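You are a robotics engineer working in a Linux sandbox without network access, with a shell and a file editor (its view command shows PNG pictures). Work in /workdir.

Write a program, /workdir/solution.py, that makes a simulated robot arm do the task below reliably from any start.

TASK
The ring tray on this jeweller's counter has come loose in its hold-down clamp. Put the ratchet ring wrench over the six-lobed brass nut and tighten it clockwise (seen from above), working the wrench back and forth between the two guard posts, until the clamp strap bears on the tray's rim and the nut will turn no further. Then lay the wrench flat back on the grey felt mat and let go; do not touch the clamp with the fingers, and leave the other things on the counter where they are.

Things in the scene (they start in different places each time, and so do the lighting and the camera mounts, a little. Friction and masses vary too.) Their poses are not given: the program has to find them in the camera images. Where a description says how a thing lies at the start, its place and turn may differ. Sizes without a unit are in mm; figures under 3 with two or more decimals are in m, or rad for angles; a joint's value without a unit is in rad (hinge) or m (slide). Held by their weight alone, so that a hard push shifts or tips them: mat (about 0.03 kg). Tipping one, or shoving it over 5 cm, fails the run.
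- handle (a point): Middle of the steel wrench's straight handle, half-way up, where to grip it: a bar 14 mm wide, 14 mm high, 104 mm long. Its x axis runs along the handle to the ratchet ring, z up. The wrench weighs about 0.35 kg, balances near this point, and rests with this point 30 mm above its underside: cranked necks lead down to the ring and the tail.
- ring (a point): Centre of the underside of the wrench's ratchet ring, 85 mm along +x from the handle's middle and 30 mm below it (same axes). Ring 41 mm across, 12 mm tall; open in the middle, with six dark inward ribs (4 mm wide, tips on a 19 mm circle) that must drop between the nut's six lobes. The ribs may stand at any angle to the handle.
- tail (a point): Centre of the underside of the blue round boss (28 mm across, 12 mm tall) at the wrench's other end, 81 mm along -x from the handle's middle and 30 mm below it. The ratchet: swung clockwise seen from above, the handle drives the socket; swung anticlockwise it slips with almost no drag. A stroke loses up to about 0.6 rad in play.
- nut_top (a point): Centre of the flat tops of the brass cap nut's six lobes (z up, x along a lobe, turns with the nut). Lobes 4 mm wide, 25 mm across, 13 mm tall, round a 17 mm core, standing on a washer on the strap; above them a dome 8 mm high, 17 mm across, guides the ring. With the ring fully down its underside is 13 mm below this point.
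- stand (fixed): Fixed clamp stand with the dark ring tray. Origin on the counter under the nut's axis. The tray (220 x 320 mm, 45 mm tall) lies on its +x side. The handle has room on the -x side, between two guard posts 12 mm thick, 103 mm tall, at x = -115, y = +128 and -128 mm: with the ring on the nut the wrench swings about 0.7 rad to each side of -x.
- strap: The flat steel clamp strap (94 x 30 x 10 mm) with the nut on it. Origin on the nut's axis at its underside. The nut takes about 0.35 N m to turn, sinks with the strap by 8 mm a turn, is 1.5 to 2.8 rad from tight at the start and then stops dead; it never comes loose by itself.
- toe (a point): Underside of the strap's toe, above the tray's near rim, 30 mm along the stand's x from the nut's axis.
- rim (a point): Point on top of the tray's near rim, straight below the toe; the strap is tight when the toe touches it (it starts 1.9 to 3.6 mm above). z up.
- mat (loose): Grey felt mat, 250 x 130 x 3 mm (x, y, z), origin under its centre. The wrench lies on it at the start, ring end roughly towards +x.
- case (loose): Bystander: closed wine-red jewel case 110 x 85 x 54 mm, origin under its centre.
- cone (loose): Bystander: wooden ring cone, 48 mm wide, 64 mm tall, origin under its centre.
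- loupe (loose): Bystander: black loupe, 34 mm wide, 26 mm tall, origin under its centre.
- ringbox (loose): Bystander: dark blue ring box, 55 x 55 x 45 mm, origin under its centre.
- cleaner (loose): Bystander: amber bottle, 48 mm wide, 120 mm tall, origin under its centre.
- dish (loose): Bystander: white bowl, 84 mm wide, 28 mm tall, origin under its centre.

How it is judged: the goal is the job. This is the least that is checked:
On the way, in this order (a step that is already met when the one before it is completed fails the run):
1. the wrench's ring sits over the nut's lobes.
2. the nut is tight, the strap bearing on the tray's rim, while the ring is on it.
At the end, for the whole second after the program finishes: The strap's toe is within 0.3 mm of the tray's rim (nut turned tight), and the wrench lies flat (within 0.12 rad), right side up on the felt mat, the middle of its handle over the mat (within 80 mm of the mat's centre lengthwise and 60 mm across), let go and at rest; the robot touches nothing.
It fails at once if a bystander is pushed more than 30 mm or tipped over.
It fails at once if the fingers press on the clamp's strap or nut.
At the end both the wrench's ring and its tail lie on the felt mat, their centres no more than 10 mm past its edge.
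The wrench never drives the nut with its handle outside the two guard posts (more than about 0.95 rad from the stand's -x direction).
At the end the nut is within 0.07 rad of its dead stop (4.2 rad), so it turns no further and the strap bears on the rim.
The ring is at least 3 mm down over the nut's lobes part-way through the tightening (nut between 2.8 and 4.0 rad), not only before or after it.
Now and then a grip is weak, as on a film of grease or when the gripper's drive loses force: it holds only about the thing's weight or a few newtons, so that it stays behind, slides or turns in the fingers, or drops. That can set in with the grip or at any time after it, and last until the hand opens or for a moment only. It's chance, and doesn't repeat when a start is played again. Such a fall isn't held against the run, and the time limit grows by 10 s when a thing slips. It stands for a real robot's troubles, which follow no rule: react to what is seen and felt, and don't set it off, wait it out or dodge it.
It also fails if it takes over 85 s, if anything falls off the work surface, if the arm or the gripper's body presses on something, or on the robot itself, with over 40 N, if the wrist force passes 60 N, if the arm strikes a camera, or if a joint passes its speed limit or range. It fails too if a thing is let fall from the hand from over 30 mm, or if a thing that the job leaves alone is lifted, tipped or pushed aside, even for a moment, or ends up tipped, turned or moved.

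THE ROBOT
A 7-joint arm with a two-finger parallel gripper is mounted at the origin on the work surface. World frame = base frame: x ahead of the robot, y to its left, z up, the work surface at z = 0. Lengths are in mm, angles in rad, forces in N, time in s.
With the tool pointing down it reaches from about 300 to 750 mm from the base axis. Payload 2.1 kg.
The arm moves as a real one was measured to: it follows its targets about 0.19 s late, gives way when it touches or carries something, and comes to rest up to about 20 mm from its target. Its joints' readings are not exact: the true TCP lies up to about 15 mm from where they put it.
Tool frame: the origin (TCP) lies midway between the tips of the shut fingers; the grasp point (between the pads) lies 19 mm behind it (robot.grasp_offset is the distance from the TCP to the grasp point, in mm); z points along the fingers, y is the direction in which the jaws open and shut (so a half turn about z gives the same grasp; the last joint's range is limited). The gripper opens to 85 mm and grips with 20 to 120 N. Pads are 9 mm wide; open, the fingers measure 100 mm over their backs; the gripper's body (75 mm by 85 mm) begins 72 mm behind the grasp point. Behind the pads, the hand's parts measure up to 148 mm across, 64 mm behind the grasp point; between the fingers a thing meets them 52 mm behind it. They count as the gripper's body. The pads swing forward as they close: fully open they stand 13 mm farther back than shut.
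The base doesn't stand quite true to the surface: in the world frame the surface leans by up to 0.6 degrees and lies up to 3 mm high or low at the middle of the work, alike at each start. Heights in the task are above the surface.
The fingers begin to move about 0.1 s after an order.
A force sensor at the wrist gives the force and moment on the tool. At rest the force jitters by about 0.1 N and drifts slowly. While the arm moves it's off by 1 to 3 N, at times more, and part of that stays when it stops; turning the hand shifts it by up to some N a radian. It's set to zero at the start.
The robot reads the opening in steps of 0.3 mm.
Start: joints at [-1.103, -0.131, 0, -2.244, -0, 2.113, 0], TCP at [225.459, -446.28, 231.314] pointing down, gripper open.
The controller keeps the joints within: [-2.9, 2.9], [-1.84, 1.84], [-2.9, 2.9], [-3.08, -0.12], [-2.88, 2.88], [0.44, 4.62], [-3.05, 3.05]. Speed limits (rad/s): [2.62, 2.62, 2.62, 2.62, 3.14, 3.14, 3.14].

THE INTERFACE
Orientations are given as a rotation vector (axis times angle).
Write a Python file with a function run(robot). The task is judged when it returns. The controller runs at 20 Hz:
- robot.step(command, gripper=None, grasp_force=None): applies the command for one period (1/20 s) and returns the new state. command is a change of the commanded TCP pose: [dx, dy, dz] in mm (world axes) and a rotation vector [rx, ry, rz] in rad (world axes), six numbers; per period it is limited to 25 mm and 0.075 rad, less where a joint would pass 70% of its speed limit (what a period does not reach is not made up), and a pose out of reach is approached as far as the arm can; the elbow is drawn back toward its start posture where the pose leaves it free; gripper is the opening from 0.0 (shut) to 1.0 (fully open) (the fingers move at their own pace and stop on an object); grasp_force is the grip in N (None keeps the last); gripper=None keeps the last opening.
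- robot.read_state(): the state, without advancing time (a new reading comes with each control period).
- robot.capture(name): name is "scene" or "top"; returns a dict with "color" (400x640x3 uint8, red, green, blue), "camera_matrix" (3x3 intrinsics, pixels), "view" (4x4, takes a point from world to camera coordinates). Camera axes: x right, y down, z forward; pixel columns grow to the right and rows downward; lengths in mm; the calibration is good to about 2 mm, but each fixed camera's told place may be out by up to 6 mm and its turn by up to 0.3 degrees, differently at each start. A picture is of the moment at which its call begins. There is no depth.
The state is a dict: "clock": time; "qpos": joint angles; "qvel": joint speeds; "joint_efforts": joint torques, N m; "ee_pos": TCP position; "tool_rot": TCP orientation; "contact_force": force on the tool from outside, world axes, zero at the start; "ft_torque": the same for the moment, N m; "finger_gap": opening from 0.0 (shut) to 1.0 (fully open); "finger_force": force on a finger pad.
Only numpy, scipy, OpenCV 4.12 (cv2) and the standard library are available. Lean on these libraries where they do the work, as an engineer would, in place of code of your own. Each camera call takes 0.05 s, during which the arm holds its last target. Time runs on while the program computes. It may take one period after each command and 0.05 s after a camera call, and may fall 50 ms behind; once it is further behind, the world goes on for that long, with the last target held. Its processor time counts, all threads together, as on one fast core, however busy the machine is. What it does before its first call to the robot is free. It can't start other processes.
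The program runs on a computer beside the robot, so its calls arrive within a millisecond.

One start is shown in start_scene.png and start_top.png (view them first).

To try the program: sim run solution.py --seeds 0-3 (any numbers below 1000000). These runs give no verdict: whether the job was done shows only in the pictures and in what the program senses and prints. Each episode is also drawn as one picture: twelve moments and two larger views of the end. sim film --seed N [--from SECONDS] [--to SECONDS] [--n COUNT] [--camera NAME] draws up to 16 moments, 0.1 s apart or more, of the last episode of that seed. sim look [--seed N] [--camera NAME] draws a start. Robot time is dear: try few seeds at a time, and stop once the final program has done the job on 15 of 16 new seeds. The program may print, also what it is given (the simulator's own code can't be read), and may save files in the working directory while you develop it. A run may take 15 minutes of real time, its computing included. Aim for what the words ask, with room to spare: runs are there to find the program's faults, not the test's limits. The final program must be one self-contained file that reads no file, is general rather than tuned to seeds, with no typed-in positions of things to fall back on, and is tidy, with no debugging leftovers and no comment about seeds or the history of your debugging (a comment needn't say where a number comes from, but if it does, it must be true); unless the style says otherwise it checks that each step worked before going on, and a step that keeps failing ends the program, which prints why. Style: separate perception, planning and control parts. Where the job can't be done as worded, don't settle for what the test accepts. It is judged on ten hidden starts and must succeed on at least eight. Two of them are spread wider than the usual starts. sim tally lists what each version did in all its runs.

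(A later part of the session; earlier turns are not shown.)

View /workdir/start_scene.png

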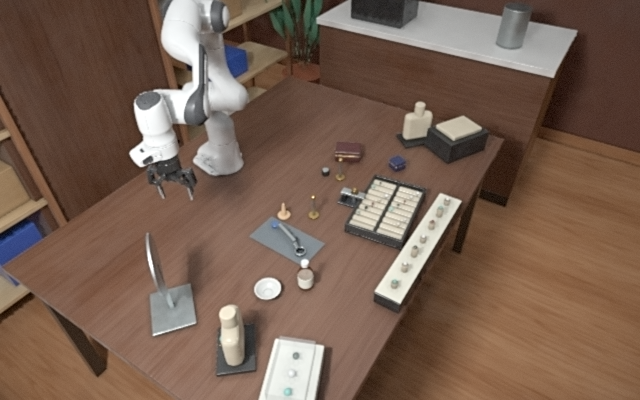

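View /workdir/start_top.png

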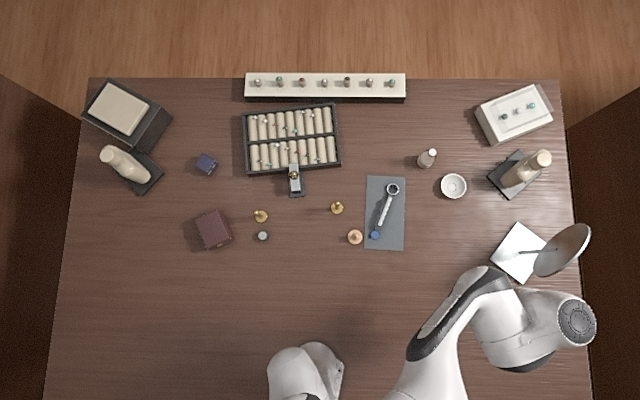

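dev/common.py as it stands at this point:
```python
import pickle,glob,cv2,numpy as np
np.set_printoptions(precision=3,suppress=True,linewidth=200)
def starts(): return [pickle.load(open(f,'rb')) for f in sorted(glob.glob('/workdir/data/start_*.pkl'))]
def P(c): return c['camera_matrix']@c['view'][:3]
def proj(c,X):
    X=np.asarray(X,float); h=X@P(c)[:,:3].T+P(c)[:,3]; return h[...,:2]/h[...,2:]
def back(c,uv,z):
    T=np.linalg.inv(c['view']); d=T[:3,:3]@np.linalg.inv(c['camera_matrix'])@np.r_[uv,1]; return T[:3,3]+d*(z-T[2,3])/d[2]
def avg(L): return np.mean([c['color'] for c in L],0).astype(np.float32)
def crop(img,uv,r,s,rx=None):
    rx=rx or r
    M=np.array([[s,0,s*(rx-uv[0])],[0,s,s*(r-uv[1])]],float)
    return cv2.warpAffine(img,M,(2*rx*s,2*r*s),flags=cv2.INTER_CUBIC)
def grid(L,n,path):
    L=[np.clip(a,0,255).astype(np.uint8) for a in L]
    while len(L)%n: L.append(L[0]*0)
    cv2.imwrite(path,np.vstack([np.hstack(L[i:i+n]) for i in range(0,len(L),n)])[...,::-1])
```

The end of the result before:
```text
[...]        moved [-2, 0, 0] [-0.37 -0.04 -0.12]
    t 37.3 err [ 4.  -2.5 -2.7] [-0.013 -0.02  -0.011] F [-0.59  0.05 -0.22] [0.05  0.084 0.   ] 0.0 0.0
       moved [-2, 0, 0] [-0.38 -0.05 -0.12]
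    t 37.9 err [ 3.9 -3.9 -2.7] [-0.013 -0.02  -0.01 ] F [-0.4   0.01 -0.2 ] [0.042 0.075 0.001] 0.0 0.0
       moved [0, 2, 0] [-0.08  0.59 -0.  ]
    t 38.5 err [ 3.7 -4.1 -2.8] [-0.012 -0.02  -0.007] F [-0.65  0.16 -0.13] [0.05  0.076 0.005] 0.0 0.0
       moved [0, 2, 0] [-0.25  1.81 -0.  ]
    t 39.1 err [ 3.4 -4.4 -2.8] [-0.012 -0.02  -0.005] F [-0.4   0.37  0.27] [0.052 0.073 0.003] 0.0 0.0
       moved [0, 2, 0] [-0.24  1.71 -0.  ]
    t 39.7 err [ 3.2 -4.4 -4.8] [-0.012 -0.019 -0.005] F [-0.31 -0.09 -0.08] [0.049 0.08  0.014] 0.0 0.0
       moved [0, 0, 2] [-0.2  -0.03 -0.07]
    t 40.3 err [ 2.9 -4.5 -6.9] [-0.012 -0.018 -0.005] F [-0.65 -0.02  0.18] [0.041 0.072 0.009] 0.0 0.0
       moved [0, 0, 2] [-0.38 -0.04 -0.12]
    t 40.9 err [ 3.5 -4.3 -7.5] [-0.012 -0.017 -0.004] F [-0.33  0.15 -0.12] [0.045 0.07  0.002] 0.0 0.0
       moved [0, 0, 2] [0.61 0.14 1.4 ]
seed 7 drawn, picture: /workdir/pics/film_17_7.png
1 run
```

```bash
cd /workdir/dev; cat > v2.py <<'E'
from common import *
import sys
log,pics=pickle.load(open(sys.argv[1],'rb'))
A=[]
for p in pics:
    X=p['state']['ee_pos']; print(X)
    for n in('top','scene'):
        c=p[n][0]; im=crop(avg(p[n]),proj(c,X),40,4).copy(); cv2.drawMarker(im,(160,160),(0,255,0),0,9,1); A.append(im)
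grid(A,6,'/tmp/a.png')
E
python3 v2.py ../data/exp1.pkl
```

View /tmp/a.png

View /workdir/pics/film_17_7.png

```text
[ 225.45  -446.262  229.998]
[ 467.957 -222.429  150.164]
[ 472.321 -225.802   47.776]
[ 468.089 -224.189   24.76 ]
[ 467.967 -224.459   24.747]
[ 472.8   -228.561  148.183]
[483.262  64.183 153.835]
[481.655  68.034 153.995]
[481.649  67.994 153.966]
[481.613  68.366 154.029]
[477.07   67.675 126.08 ]
[480.302  66.724 155.018]
```

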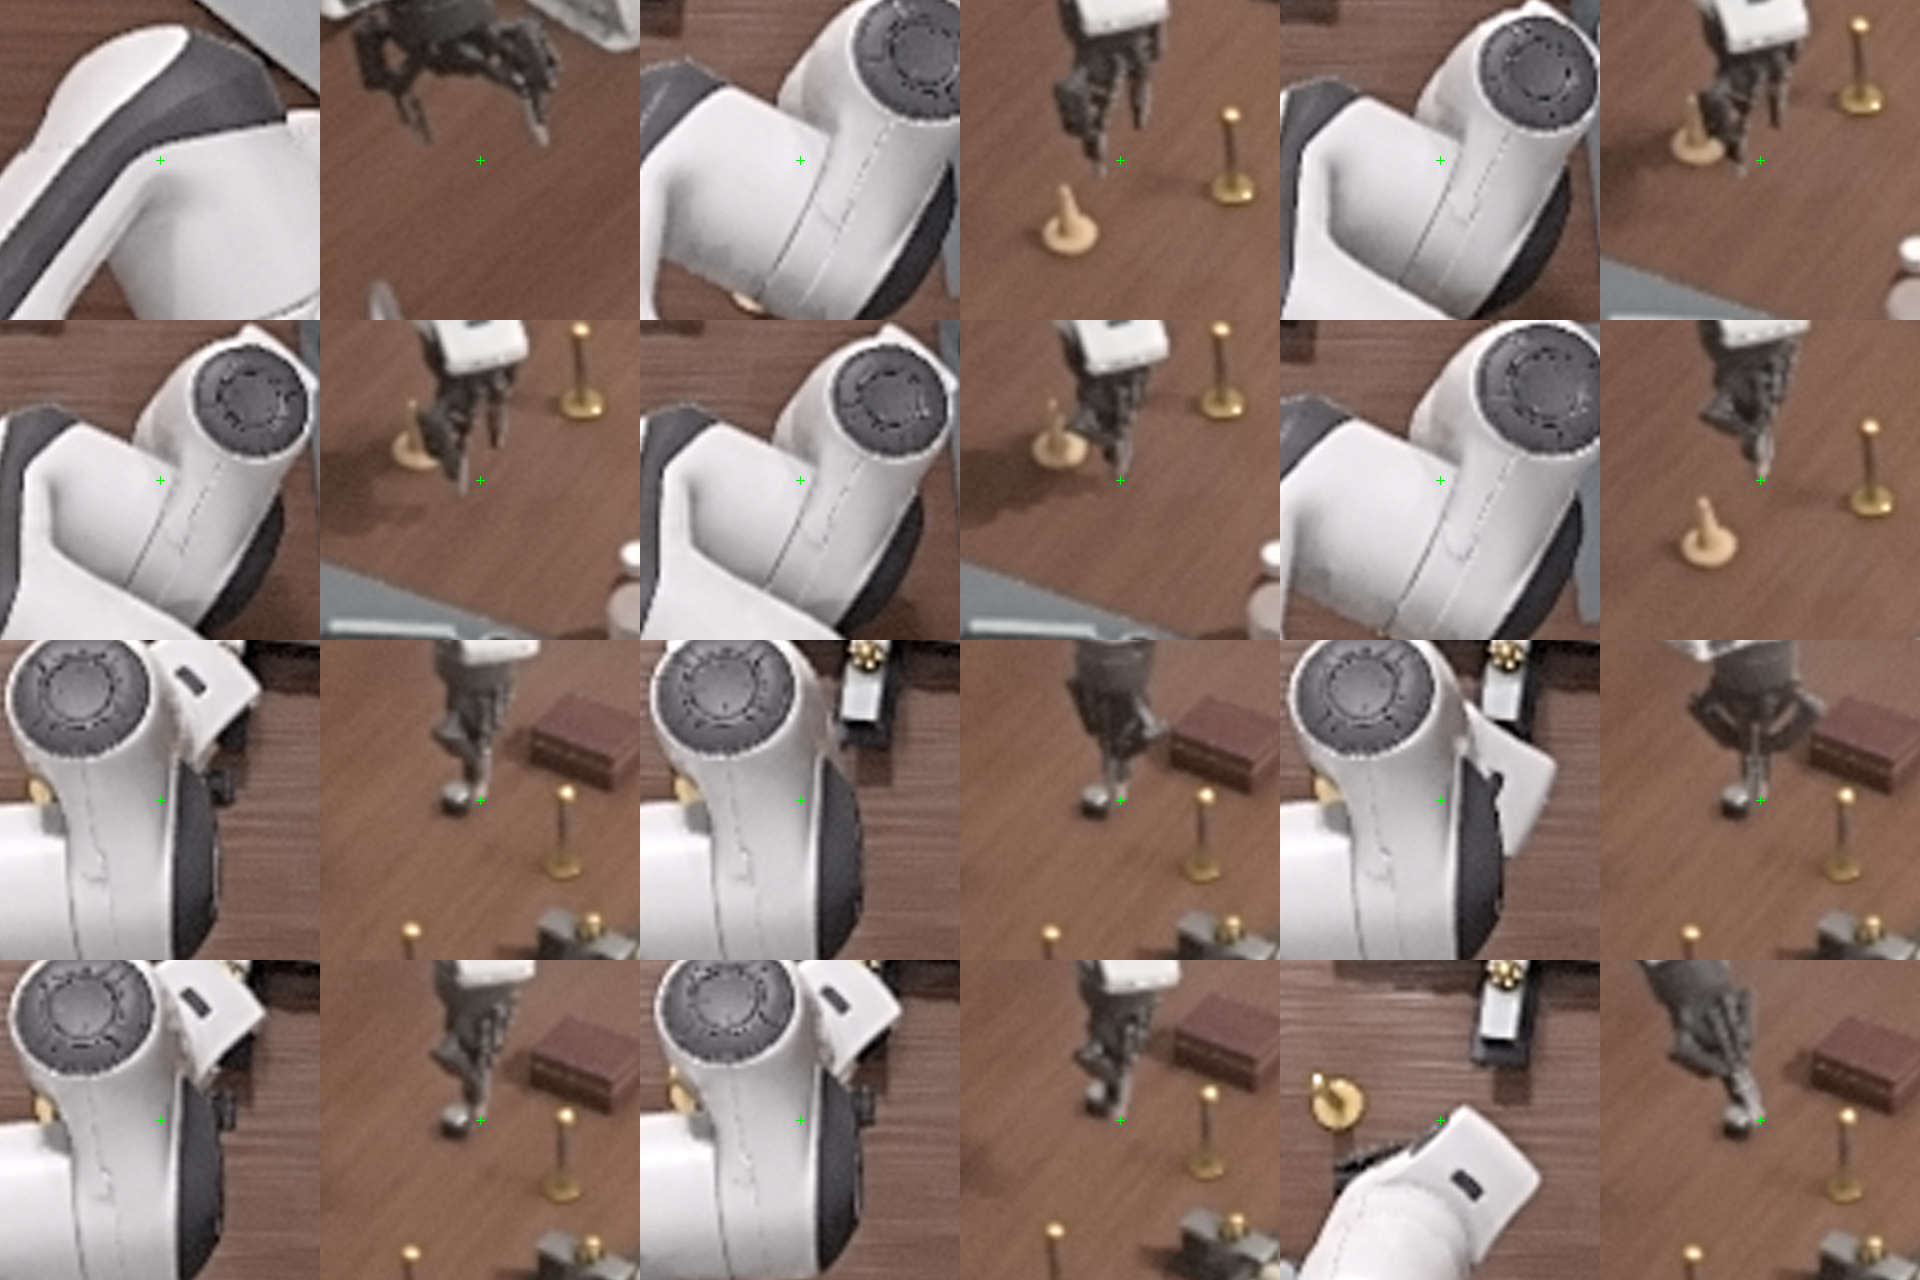

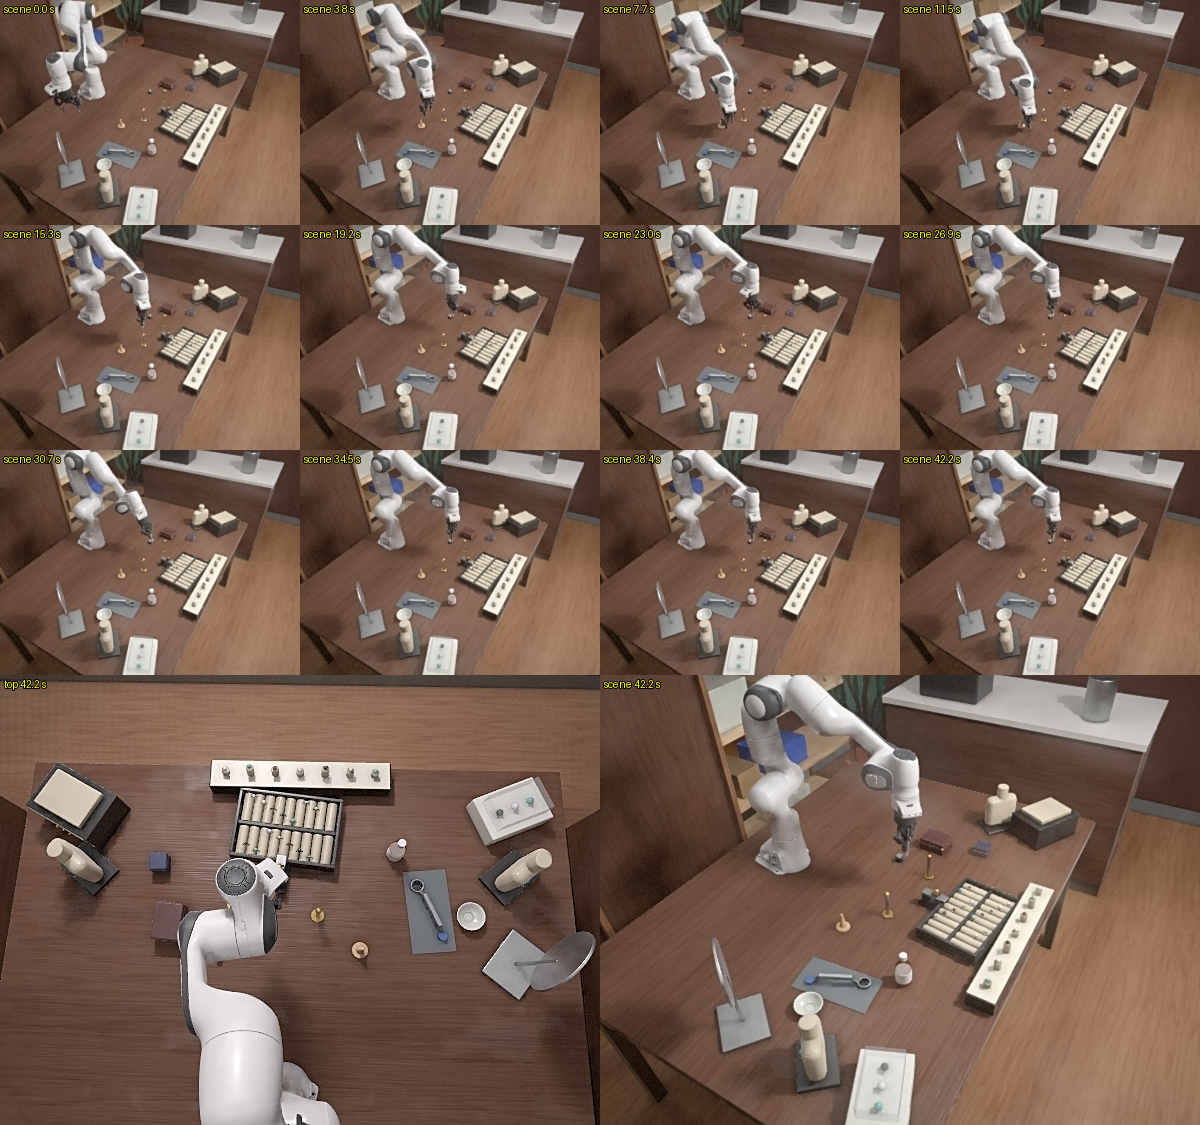

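```bash
cd /workdir/dev; cat > per.py <<'E'
"""Tighten the tray clamp's nut with the ratchet ring wrench, then lay the wrench back on its mat.

Lengths are in mm, angles in rad, forces in N, moments in N m, times in s.
The file has three parts (perception, planning, control), followed by the task's steps.
"""
from dataclasses import dataclass

import cv2
import numpy as np
from scipy import ndimage, optimize
from scipy.spatial.transform import Rotation

cv2.setNumThreads(1)

# The wrench, in the frame of its handle's middle.
RING = np.array([85.0, 0.0, -30.0])          # centre of the ring's underside
TAIL = np.array([-81.0, 0.0, -30.0])         # centre of the blue boss's underside
BOSS_HEIGHT = 12.0                           # of ring and tail alike
WRENCH_SPAN = RING[0] - TAIL[0]

# The stand and the mat.
POSTS = np.array([[-115.0, 128.0], [-115.0, -128.0]])
POST_HEIGHT = 103.0
STRAP_TOP = 57.5
LOBE_TOP = 72.5
DOME_HEIGHT = 8.0
MAT_SIZE = np.array([250.0, 130.0])
MAT_TOP = 3.0

UP = np.array([0.0, 0.0, 1.0])


class Failure(Exception):
    """A step of the job cannot be done."""


def about_z(angle):
    return Rotation.from_rotvec(angle * UP)


def wrap(angle):
    return (angle + np.pi) % (2 * np.pi) - np.pi


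def heading(vector):
    return np.arctan2(vector[1], vector[0])


# ------------------------------------------------------------------ perception

class View:
    """A calibrated picture, averaged over a few frames."""

    def __init__(self, frames):
        self.image = np.mean([f["color"] for f in frames], axis=0, dtype=np.float32)
        self.matrix = frames[0]["camera_matrix"] @ frames[0]["view"][:3]
        self.eye = np.linalg.inv(frames[0]["view"])[:3, 3]

    def project(self, points):
        h = np.asarray(points) @ self.matrix[:, :3].T + self.matrix[:, 3]
        return h[..., :2] / h[..., 2:]

    def at_height(self, point, z):
        """Where the line of sight through `point` passes height z."""
        ray = point - self.eye
        return self.eye + ray * (z - self.eye[2]) / ray[2]


class Patch:
    """A view resampled on a plane, so that things lying in that plane show at their true size."""

    def __init__(self, view, centre, half_size, pitch, turn=Rotation.identity()):
        self.pitch = pitch
        self.axes = turn.as_matrix()[:, :2]
        half = np.round(np.broadcast_to(half_size, 2) / pitch).astype(int)
        self.corner = centre - self.axes @ half * pitch
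        to_world = np.vstack([np.column_stack([self.axes * pitch, self.corner]), [0, 0, 1]])
        self.rgb = cv2.warpPerspective(view.image, view.matrix @ to_world, tuple(2 * half + 1),
                                       flags=cv2.INTER_CUBIC | cv2.WARP_INVERSE_MAP,
                                       borderMode=cv2.BORDER_REPLICATE).clip(0, 255)
        self.grey = self.rgb.mean(axis=2)

    def point(self, col_row):
        return self.corner + np.asarray(col_row) @ self.axes.T * self.pitch

    def tint(self, weights):
        """A colour difference relative to the brightness."""
        return self.rgb @ np.float32(weights) / (self.grey + 25)

    def radii(self, half_size):
        n = round(half_size / self.pitch)
        return np.hypot(*np.mgrid[-n:n + 1, -n:n + 1]).astype(np.float32) * self.pitch

    def spot(self, layer, radius):
        """By how much a disc's mean exceeds that of its surroundings."""
        r = self.radii(radius + 9)
        inner, outer = r < radius, (r > radius + 1) & (r < radius + 9)
        return cv2.filter2D(layer, -1, np.float32(inner / inner.sum() - outer / outer.sum()))

    def peaks(self, score, count, floor):
        """The highest local maxima as (score, point), refined to a fraction of a cell."""
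        size = 2 * round(8 / self.pitch) + 1
        is_peak = (score >= cv2.dilate(score, np.ones((size, size), np.uint8))) & (score > floor)
        rows, cols = np.nonzero(is_peak[1:-1, 1:-1])
        found = []
        for i in np.argsort(-score[rows + 1, cols + 1])[:count]:
            near = score[rows[i]:rows[i] + 3, cols[i]:cols[i] + 3]
            shift = [(a - c) / (2 * (a - 2 * b + c) - 1e-9) for a, b, c in (near[1], near[:, 1])]
            found.append((float(near[1, 1]), self.point(np.add([cols[i] + 1, rows[i] + 1], shift))))
        return found

    def likeness(self, template, mask):
        """Normalised correlation of the brightness with a template centred on each cell."""
        pad = template.shape[0] // 2
        grey = cv2.copyMakeBorder(self.grey, pad, pad, pad, pad, cv2.BORDER_REPLICATE)
        template = cv2.GaussianBlur(np.float32(template), (0, 0), 1.5 / self.pitch)
        score = cv2.matchTemplate(grey, template, cv2.TM_CCOEFF_NORMED, mask=np.float32(mask))
        return np.nan_to_num(score, posinf=0, neginf=0)


BLUE = (-0.5, -0.5, 1.0)
BRASS = (-1.0, 2.0, -1.0)
WARM = (1.0, -0.5, -0.5)
COUNTER_CENTRE = np.array([480.0, 0.0, 0.0])
COUNTER_HALF = np.array([340.0, 660.0])


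def tail_spots(patch, count):
    return patch.peaks(patch.spot(patch.tint(BLUE), 14), count, 0.06)


def ring_likeness(patch):
    """The ring from above: a dark socket in a bright rim."""
    r = patch.radii(24)
    return patch.likeness(np.select([r < 8, r < 15, r < 20.5], [0.2, 0.0, 1.0], 0.45), r < 24)


def find_stand(top):
    """The nut's axis at the height of its lobes' tops, and the stand's heading."""
    counter = Patch(top, COUNTER_CENTRE + 4 * UP, COUNTER_HALF, 2.0)
    feet = counter.peaks(counter.spot(counter.tint(BRASS), 21), 8, 0.05)
    best = None
    for score_a, left in feet:
        for score_b, right in feet:
            if abs(np.linalg.norm(left - right) - 2 * POSTS[0, 1]) > 12:
                continue
            yaw = heading(left - right) - np.pi / 2
            guess = (left + right) / 2 + about_z(yaw).apply([-POSTS[0, 0], 0, 0])
            score, nut = find_nut(top, guess, yaw)
            score *= min(score_a, score_b)
            if score > 0 and (best is None or score > best[0]):
                best = score, nut, wrap(yaw),guess
    if best is None:
        raise Failure("the clamp and its guard posts are not to be seen")
    return best


def find_nut(view, guess, yaw):
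    """The brass blob nearest a guess of the nut's axis, as (score, point at the lobes' tops)."""
    z = LOBE_TOP - 3
    patch = Patch(view, np.r_[guess[:2], z], 40, 1.0, about_z(yaw))
    spots = patch.peaks(patch.spot(patch.tint((0.3, 0.7, -1)), 13), 3, 0.03)
    spots = [(s, np.r_[p[:2], LOBE_TOP]) for s, p in spots if np.linalg.norm((p - guess)[:2]) < 18]
    return spots[0] if spots else (0.0, None)


def find_wrench(top):
    z = MAT_TOP + BOSS_HEIGHT
    counter = Patch(top, COUNTER_CENTRE + z * UP, COUNTER_HALF, 2.0)
    best = None
    for blue, tail in tail_spots(counter, 4):
        near = Patch(top, tail, WRENCH_SPAN + 30, 2.0)
        for like, ring in near.peaks(ring_likeness(near), 6, 0.4):
            if abs(np.linalg.norm(ring - tail) - WRENCH_SPAN) < 14:
                if best is None or blue * like > best[0]:
                    best = blue * like, blue, like, tail, ring
    return best


def find_mat(top, wrench_middle):
    patch = Patch(top, np.r_[wrench_middle[:2], MAT_TOP], 220, 2.0)
    warm = cv2.GaussianBlur(patch.tint(WARM), (0, 0), 1)
    middle = warm.shape[0] // 2
    felt = np.median(warm[middle - 20:middle + 21, middle - 20:middle + 21])
    grey = np.uint8(warm < (felt + np.median(warm)) / 2)
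    best=None
    for yaw in np.arange(-np.pi/2,np.pi/2,0.04):
        box=cv2.boxPoints(((80,80),tuple(MAT_SIZE/2),np.degrees(yaw)))
        k=np.zeros((161,161),np.float32)
        cv2.fillConvexPoly(k,np.int32(np.round(cv2.boxPoints(((80,80),tuple(MAT_SIZE/2+16),np.degrees(yaw))))),-1)
        cv2.fillConvexPoly(k,np.int32(np.round(box)),1)
        _,s,_,at=cv2.minMaxLoc(cv2.matchTemplate(np.float32(grey),k,cv2.TM_CCORR))
        if best is None or s>best[0]: best=s,patch.point(np.add(at,80)),yaw
    return best[0]/(125*65),best[1],best[2]
E
cat > t1.py <<'E'
from common import *
from per import *
import time
A=[]
for d in starts():
    t=time.time(); top=View(d['top']); sc=View(d['scene'])
    s,nut,yaw,g=find_stand(top); t1=time.time(); w=find_wrench(top); t2=time.time(); m=find_mat(top,(w[3]+w[4])/2)
    s2,n2=find_nut(sc,nut,yaw)
    print('stand %.3f'%s,nut,round(yaw,2),(nut-g)[:2],'sc',round(s2,2),None if n2 is None else (n2-nut)[:2],'wr',np.round(w[1:3],2),round(np.linalg.norm(w[3]-w[4]),1),'mat',round(m[0],2),m[1],round(m[2],2),np.round([t1-t,t2-t1,time.time()-t2],2))
    im=top.image.copy()
    for X in (nut,w[3],w[4],*[m[1]+about_z(m[2]).apply([a*125,b*65,0]) for a in(-1,1) for b in(-1,1)]): cv2.circle(im,tuple(np.int32(np.round(top.project(X)))),1,(0,255,0),-1)
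    A.append(im[60:300,120:520])
grid(A,4,'/tmp/a.png')
E
python3 t1.py
```

View /tmp/a.png

```text
stand 0.015 [520.337  91.224  72.5  ] -0.02 [ 0.204 -2.354] sc 0.14 [  8.979 -10.784] wr [0.15 0.85] 163.8 mat 1.0 [ 489.435 -217.056    3.   ] 0.15 [0.03 0.05 0.11]
stand 0.025 [526.423  74.862  72.5  ] 0.19 [-0.026 -2.022] sc 0.1 [-10.41   11.328] wr [0.18 0.91] 165.4 mat 0.99 [443.674 402.513   3.   ] -0.17 [0.03 0.05 0.11]
stand 0.025 [536.541  28.157  72.5  ] -0.16 [-1.051 -3.359] sc 0.14 [-5.554  4.196] wr [0.17 0.86] 162.2 mat 0.99 [ 490.213 -224.825    3.   ] -0.13 [0.03 0.05 0.11]
stand 0.019 [572.9    63.482  72.5  ] -0.05 [-0.163 -2.044] sc 0.14 [ 1.714 -5.219] wr [0.2  0.83] 164.8 mat 1.01 [ 488.156 -202.919    3.   ] 0.03 [0.02 0.05 0.11]
stand 0.021 [633.993  -3.58   72.5  ] -0.2 [-2.263 -1.198] sc 0.12 [0.491 3.266] wr [0.2  0.84] 166.4 mat 1.0 [465.122 374.75    3.   ] -0.05 [0.02 0.04 0.1 ]
stand 0.026 [531.334 -42.265  72.5  ] 0.08 [-0.839 -1.082] sc 0.16 [ 0.867 -3.977] wr [0.14 0.8 ] 162.5 mat 1.0 [525.815 331.167   3.   ] -0.09 [0.02 0.04 0.1 ]
stand 0.016 [525.653  80.499  72.5  ] 0.08 [ 0.724 -0.546] sc 0.11 [ 3.441 -1.544] wr [0.14 0.84] 165.4 mat 1.0 [ 418.758 -274.489    3.   ] 0.15 [0.02 0.05 0.11]
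stand 0.024 [565.952  68.786  72.5  ] 0.03 [-0.366 -1.855] sc 0.11 [-9.495  6.195] wr [0.18 0.87] 165.7 mat 1.01 [ 494.538 -239.245    3.   ] -0.01 [0.02 0.05 0.11]
stand 0.023 [614.519  28.55   72.5  ] -0.1 [-2.52  -2.483] sc 0.1 [2.475 2.393] wr [0.17 0.87] 165.7 mat 0.99 [ 511.144 -418.164    3.   ] 0.07 [0.02 0.05 0.11]
stand 0.028 [634.438 -17.497  72.5  ] 0.03 [-1.428 -0.155] sc 0.04 [-1.453 12.428] wr [0.16 0.88] 165.4 mat 0.99 [ 413.712 -272.093    3.   ] -0.13 [0.02 0.05 0.11]
stand 0.020 [482.574  39.128  72.5  ] -0.13 [ 0.25  -1.239] sc 0.15 [ 3.826 -8.475] wr [0.19 0.9 ] 166.3 mat 1.0 [ 539.224 -318.767    3.   ] 0.15 [0.02 0.05 0.11]
stand 0.022 [547.293 -55.517  72.5  ] 0.12 [ 0.06  -0.909] sc 0.12 [7.182 5.234] wr [0.18 0.76] 165.8 mat 1.01 [523.639 287.684   3.   ] -0.05 [0.02 0.05 0.11]
stand 0.018 [513.483 -73.967  72.5  ] 0.05 [-1.085  0.477] sc 0.0 None wr [0.16 0.91] 167.1 mat 1.0 [455.316 238.118   3.   ] 0.11 [0.02 0.05 0.11]
stand 0.022 [493.56   66.826  72.5  ] -0.13 [-0.034 -1.66 ] sc 0.14 [ 0.142 -8.354] wr [0.13 0.44] 154.8 mat 0.66 [468.572  96.529   3.   ] -0.89 [0.03 0.05 0.12]
stand 0.017 [620.289  28.44   72.5  ] -0.18 [-1.332 -0.236] sc 0.11 [ 6.318 -5.592] wr [0.16 0.87] 166.9 mat 1.01 [363.755 337.813   3.   ] -0.05 [0.03 0.05 0.11]
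stand 0.022 [485.448 -80.382  72.5  ] -0.08 [-0.4    0.443] sc 0.11 [ 2.2   -4.861] wr [0.16 0.89] 163.9 mat 1.0 [511.788 342.266   3.   ] -0.13 [0.03 0.05 0.11]
```

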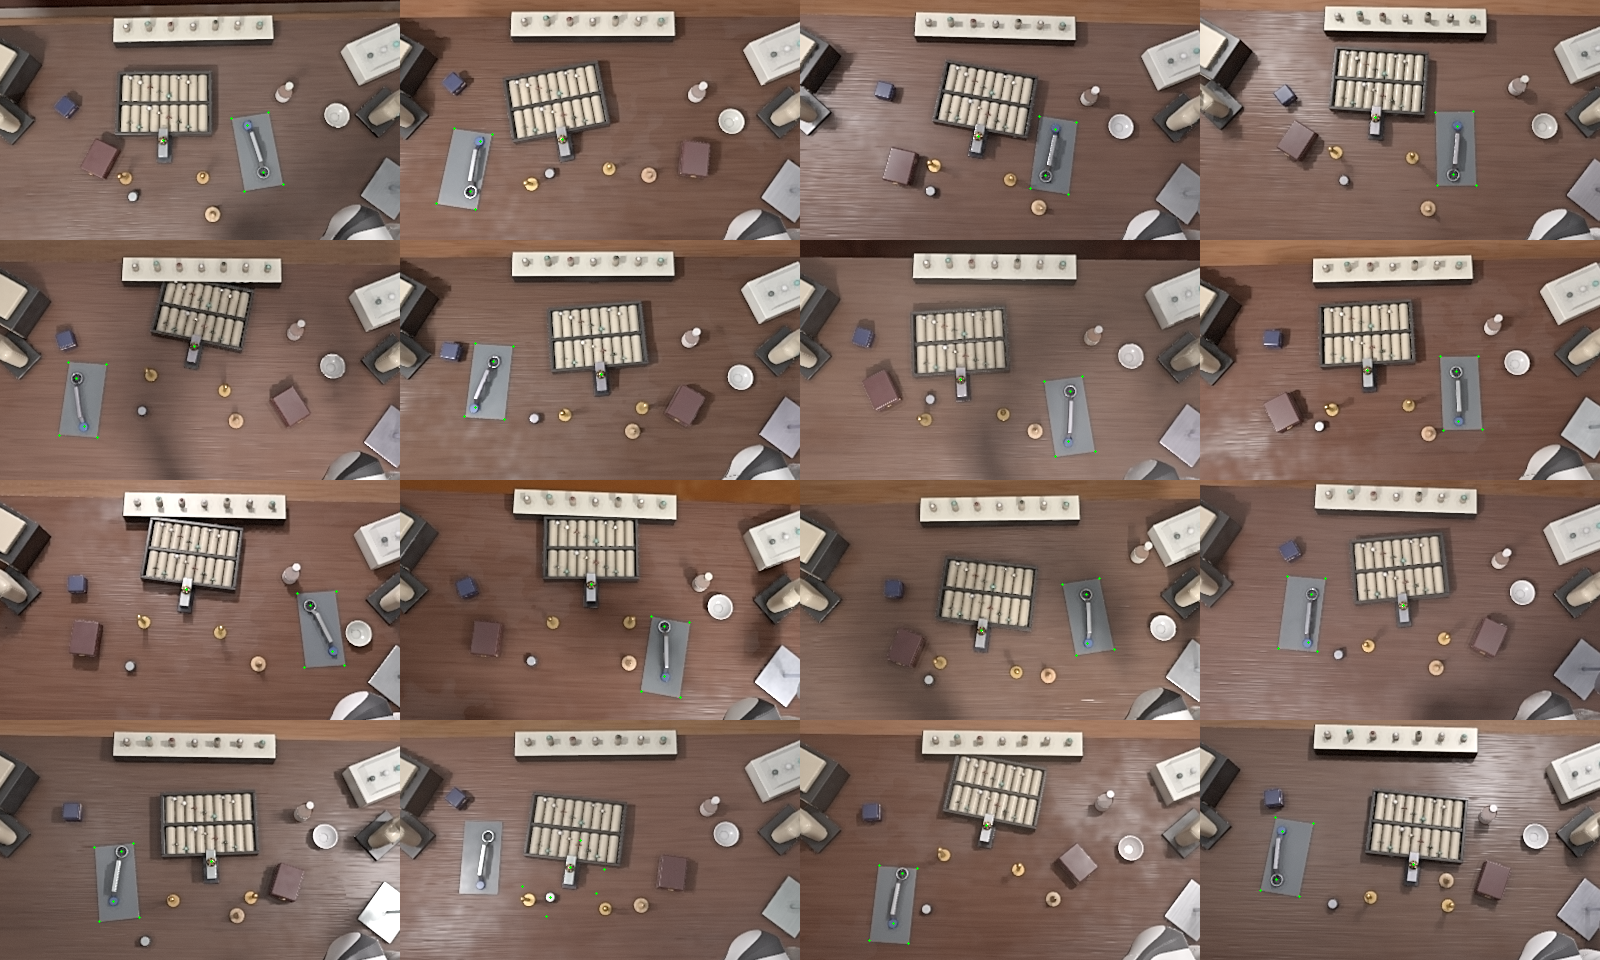

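```bash
cd /workdir; cat > dev/exp2.py <<'E'
import numpy as np, pickle, sys
sys.path.insert(0,'/workdir/dev')
from per import *
Rot=Rotation
def down(yaw): return Rot.from_euler('z',yaw)*Rot.from_euler('x',np.pi)
def run(robot):
    s=robot.read_state(); log=[]; pics=[]
    C={'p':s['ee_pos'].copy(),'R':Rot.from_rotvec(s['tool_rot']),'s':s,'b':np.zeros(6)}
    C['rp']=C['p'];C['rR']=C['R']; hist=[(C['p'],C['R'])]*4
    def step(p,R,g=None,f=None,K=0.15):
        hp,hR=hist[-4]; s=C['s']
        C['b']+=K*np.r_[hp-s['ee_pos'],(hR*Rot.from_rotvec(s['tool_rot']).inv()).as_rotvec()]
        hist.append((p,R));C['rp']=p;C['rR']=R
        p=p+C['b'][:3];R=Rot.from_rotvec(C['b'][3:])*R
        d=np.r_[p-C['p'],(R*C['R'].inv()).as_rotvec()]
        C['p']=np.array(p,float);C['R']=R
        C['s']=robot.step(d,g,f); log.append(dict(C['s'],cp=C['p'],cr=R.as_rotvec(),rp=C['rp'],rr=C['rR'].as_rotvec()))
    def move(p,R,T,hold=0.8,g=None,f=None,K=0.15):
        p0=C['rp'];R0=C['rR'];rv=(R*R0.inv()).as_rotvec();n=int(T*20)
        for i in range(1,n+1):
            u=i/n;u=u*u*(3-2*u); step(p0+u*(np.array(p)-p0),Rot.from_rotvec(u*rv)*R0,g,f,K)
        for i in range(int(hold*20)): step(C['rp'],C['rR'],g,f,K)
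        rep()
    def rep():
        s=C['s'];print('t',round(s['clock'],2),s['ee_pos'].round(1),'err',(s['ee_pos']-C['rp']).round(1),(Rot.from_rotvec(s['tool_rot'])*C['rR'].inv()).as_rotvec().round(3),'F',s['contact_force'].round(2),s['ft_torque'].round(3),round(s['finger_gap'],3),round(s['finger_force'],1))
    def snap(): pics.append(dict(state=C['s'],top=[robot.capture('top') for _ in range(2)],scene=[robot.capture('scene') for _ in range(2)])); return View(pics[-1]['top'])
    top=snap()
    _,nut,sy,_=find_stand(top); w=find_wrench(top); tail,ring=w[3:]
    yaw=heading(ring-tail); H=tail+(ring-tail)*81/166; H[2]=33
    print(nut,sy,H,yaw)
    move(H+[0,0,110],down(yaw),2,0.2,g=0.7)
    move(H+[0,0,-12],down(yaw),1.2); snap()
    move(C['rp'],C['rR'],0.1,1.2,g=0,f=100,K=0); snap()
    move(H+[0,0,120],down(yaw),1.2); snap()
    def at(ringpos,R): return np.array(ringpos)-R.apply([85,0,18.])
    R=down(sy)
    move(at(nut+[0,0,60],R),R,2); snap()
    R2=Rot.from_euler('z',sy)*Rot.from_euler('y',-0.5)*down(0)
    move(at(nut+[0,0,100],R2),R2,1.2); snap()
    R2=down(1.57)
    move(np.r_[nut[0]-85,80,160],R2,2); snap()
    move(at(nut+[0,0,60],R),R,2,0)
    move(at(nut+[0,0,25],R),R,1); snap()
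    F0=C['s']['contact_force'].copy()
    for i in range(120):
        step(C['rp']-[0,0,0.5],R,K=0)
        if i%3==0: rep()
        if C['s']['contact_force'][2]-F0[2]>5: break
    move(C['rp'],R,0.1,0.6,K=0);snap()
    pickle.dump((log,pics),open('data/exp2.pkl','wb'))
E
sim run dev/exp2.py --seeds 7; cd dev; python3 v2.py ../data/exp2.pkl >/dev/null
```

View /tmp/a.png

```text
seed 7: ran (25.45 s)
  peaks (forces smoothed over 0.04 s; joint_speed as a share of its limit): {'wrist_N': 4.33, 'joint_speed': 0.55}
  printed:
    [614.51142774  28.48982756  72.5       ] -0.1044629737303957 [ 509.33111998 -417.00488431   33.        ] 0.4268819911911518
    t 2.4 [ 519.4 -420.   138.4] err [10.1 -3.  -4.6] [-0.004 -0.01   0.027] F [-0.08  0.51 -0.27] [0.006 0.061 0.012] 0.698 0.0
    t 4.4 [ 515.3 -421.5   21.4] err [ 6.  -4.4  0.4] [-0.013 -0.015 -0.008] F [-0.26 -0.21 -0.19] [0.013 0.108 0.007] 0.698 0.0
    t 5.9 [ 514.  -420.7   22.1] err [ 4.7 -3.7  1.1] [-0.012 -0.009 -0.017] F [-0.58  0.18  0.4 ] [0.031 0.096 0.051] 0.118 99.9
    t 8.1 [ 505.1 -413.4  149.8] err [-4.2  3.6 -3.2] [0.01  0.012 0.   ] F [-0.46  0.29 -3.42] [-0.059  0.108  0.005] 0.11 104.7
    t 11.1 [537.1  36.8 147.1] err [ 7.1 -0.5 -3.4] [ 0.    -0.009 -0.019] F [-0.3   0.52 -3.49] [0.022 0.097 0.004] 0.11 104.7
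    t 13.3 [533.4  37.6 152.9] err [1.7 0.5 5.4] [ 0.007 -0.025 -0.009] F [ 0.19  0.1  -3.12] [0.168 1.177 0.016] 0.11 104.8
    t 16.3 [535.7  81.4 161.1] err [6.1 1.4 1.1] [-0.006  0.002  0.026] F [-0.65  0.04 -3.11] [-0.074  0.027  0.007] 0.11 104.8
    t 18.5 [529.1  37.3 151.9] err [-0.9 -0.   1.4] [ 0.001 -0.002  0.007] F [-0.04  0.15 -2.86] [0.026 0.078 0.01 ] 0.11 104.7
    t 20.3 [532.5  37.5 112.7] err [ 2.5  0.1 -2.8] [-0.    -0.005  0.004] F [-0.21  0.63 -1.52] [ 0.08  -0.143  0.017] 0.11 104.9
    t 20.55 [532.7  37.4 113.2] err [ 2.7  0.  -1.8] [-0.    -0.006  0.004] F [-0.13  0.27 -2.45] [ 0.065 -0.107  0.027] 0.11 104.9
    t 20.7 [532.7  37.4 113.2] err [ 2.7  0.  -0.3] [-0.    -0.006  0.004] F [-0.19  0.35 -2.07] [ 0.064 -0.101  0.02 ] 0.11 104.9
    t 20.85 [532.7  37.4 113.2] err [2.7 0.  1.2] [-0.    -0.006  0.003] F [-0.02  0.29 -2.11] [ 0.062 -0.107  0.02 ] 0.11 104.9
    t 21.0 [532.7  37.4 113.2] err [2.7 0.  2.7] [ 0.    -0.006  0.003] F [-0.08  0.65 -2.16] [ 0.06  -0.106  0.012] 0.11 104.9
    t 21.15 [532.7  37.4 113.2] err [2.7 0.  4.2] [ 0.    -0.006  0.003] F [-0.22  0.05 -2.26] [ 0.056 -0.111  0.018] 0.11 104.9
    t 21.3 [532.5  37.3 113.1] err [ 2.6 -0.   5.6] [ 0.    -0.006  0.003] F [ 0.15  0.27 -2.08] [ 0.047 -0.183  0.01 ] 0.11 104.8
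    t 21.45 [532.2  37.3 112.8] err [ 2.2 -0.1  6.8] [ 0.    -0.005  0.003] F [ 0.25  0.46 -1.75] [ 0.036 -0.252  0.013] 0.11 104.8
    t 21.6 [531.9  37.2 112.6] err [ 2.  -0.1  8.1] [ 0.    -0.005  0.003] F [ 0.26  0.12 -1.62] [ 0.034 -0.316  0.011] 0.11 104.8
    t 21.75 [531.6  37.2 112.4] err [ 1.7 -0.2  9.4] [ 0.001 -0.004  0.003] F [ 0.58  0.2  -1.39] [ 0.024 -0.377  0.005] 0.11 104.8
    t 21.9 [531.5  37.2 112. ] err [ 1.5 -0.2 10.5] [ 0.001 -0.003  0.003] F [ 0.6  0.1 -0.7] [ 0.026 -0.408  0.014] 0.11 104.9
    t 22.05 [531.3  37.2 111.4] err [ 1.3 -0.1 11.4] [ 0.001 -0.003  0.003] F [ 0.34 -0.02 -0.12] [ 0.012 -0.325  0.011] 0.11 105.0
    t 22.2 [531.4  37.2 110.9] err [ 1.4 -0.1 12.4] [ 0.001 -0.004  0.003] F [0.25 0.42 0.21] [ 0.013 -0.365  0.003] 0.11 105.0
    t 22.35 [531.6  37.2 110.1] err [ 1.7 -0.2 13.1] [ 0.001 -0.005  0.003] F [0.11 0.2  0.71] [-0.02  -0.367 -0.002] 0.11 105.1
    t 22.5 [531.9  37.  109.4] err [ 1.9 -0.3 13.9] [ 0.001 -0.006  0.003] F [-0.17 -0.31  1.13] [-0.053 -0.343 -0.018] 0.11 105.2
    t 22.65 [532.   36.9 108.7] err [ 2.1 -0.5 14.7] [ 0.001 -0.007  0.002] F [-0.17  0.19  1.49] [-0.077 -0.328 -0.016] 0.11 105.2
    t 22.8 [532.2  36.7 108.1] err [ 2.2 -0.7 15.6] [ 0.001 -0.008  0.002] F [-0.08 -0.09  2.27] [-0.117 -0.305 -0.03 ] 0.11 105.3
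    t 22.95 [532.1  36.6 107.4] err [ 2.2 -0.7 16.4] [ 0.001 -0.009  0.002] F [-1.02 -0.02  2.58] [-0.113 -0.244 -0.032] 0.11 105.3
    t 23.1 [531.9  36.7 106.7] err [ 1.9 -0.7 17.2] [ 0.001 -0.009  0.002] F [-1.18 -0.1   3.01] [-0.12  -0.179 -0.035] 0.11 105.4
    t 23.25 [531.7  36.7 105.9] err [ 1.7 -0.7 17.9] [ 0.001 -0.01   0.002] F [-1.34 -0.14  3.61] [-0.131 -0.139 -0.03 ] 0.11 105.4
    t 23.95 [531.5  36.7 105.1] err [ 1.5 -0.6 17.1] [ 0.002 -0.01   0.002] F [-1.87 -0.26  3.81] [-0.133 -0.082 -0.036] 0.11 105.5
seed 7 drawn, picture: /workdir/pics/film_18_7.png
1 run
```

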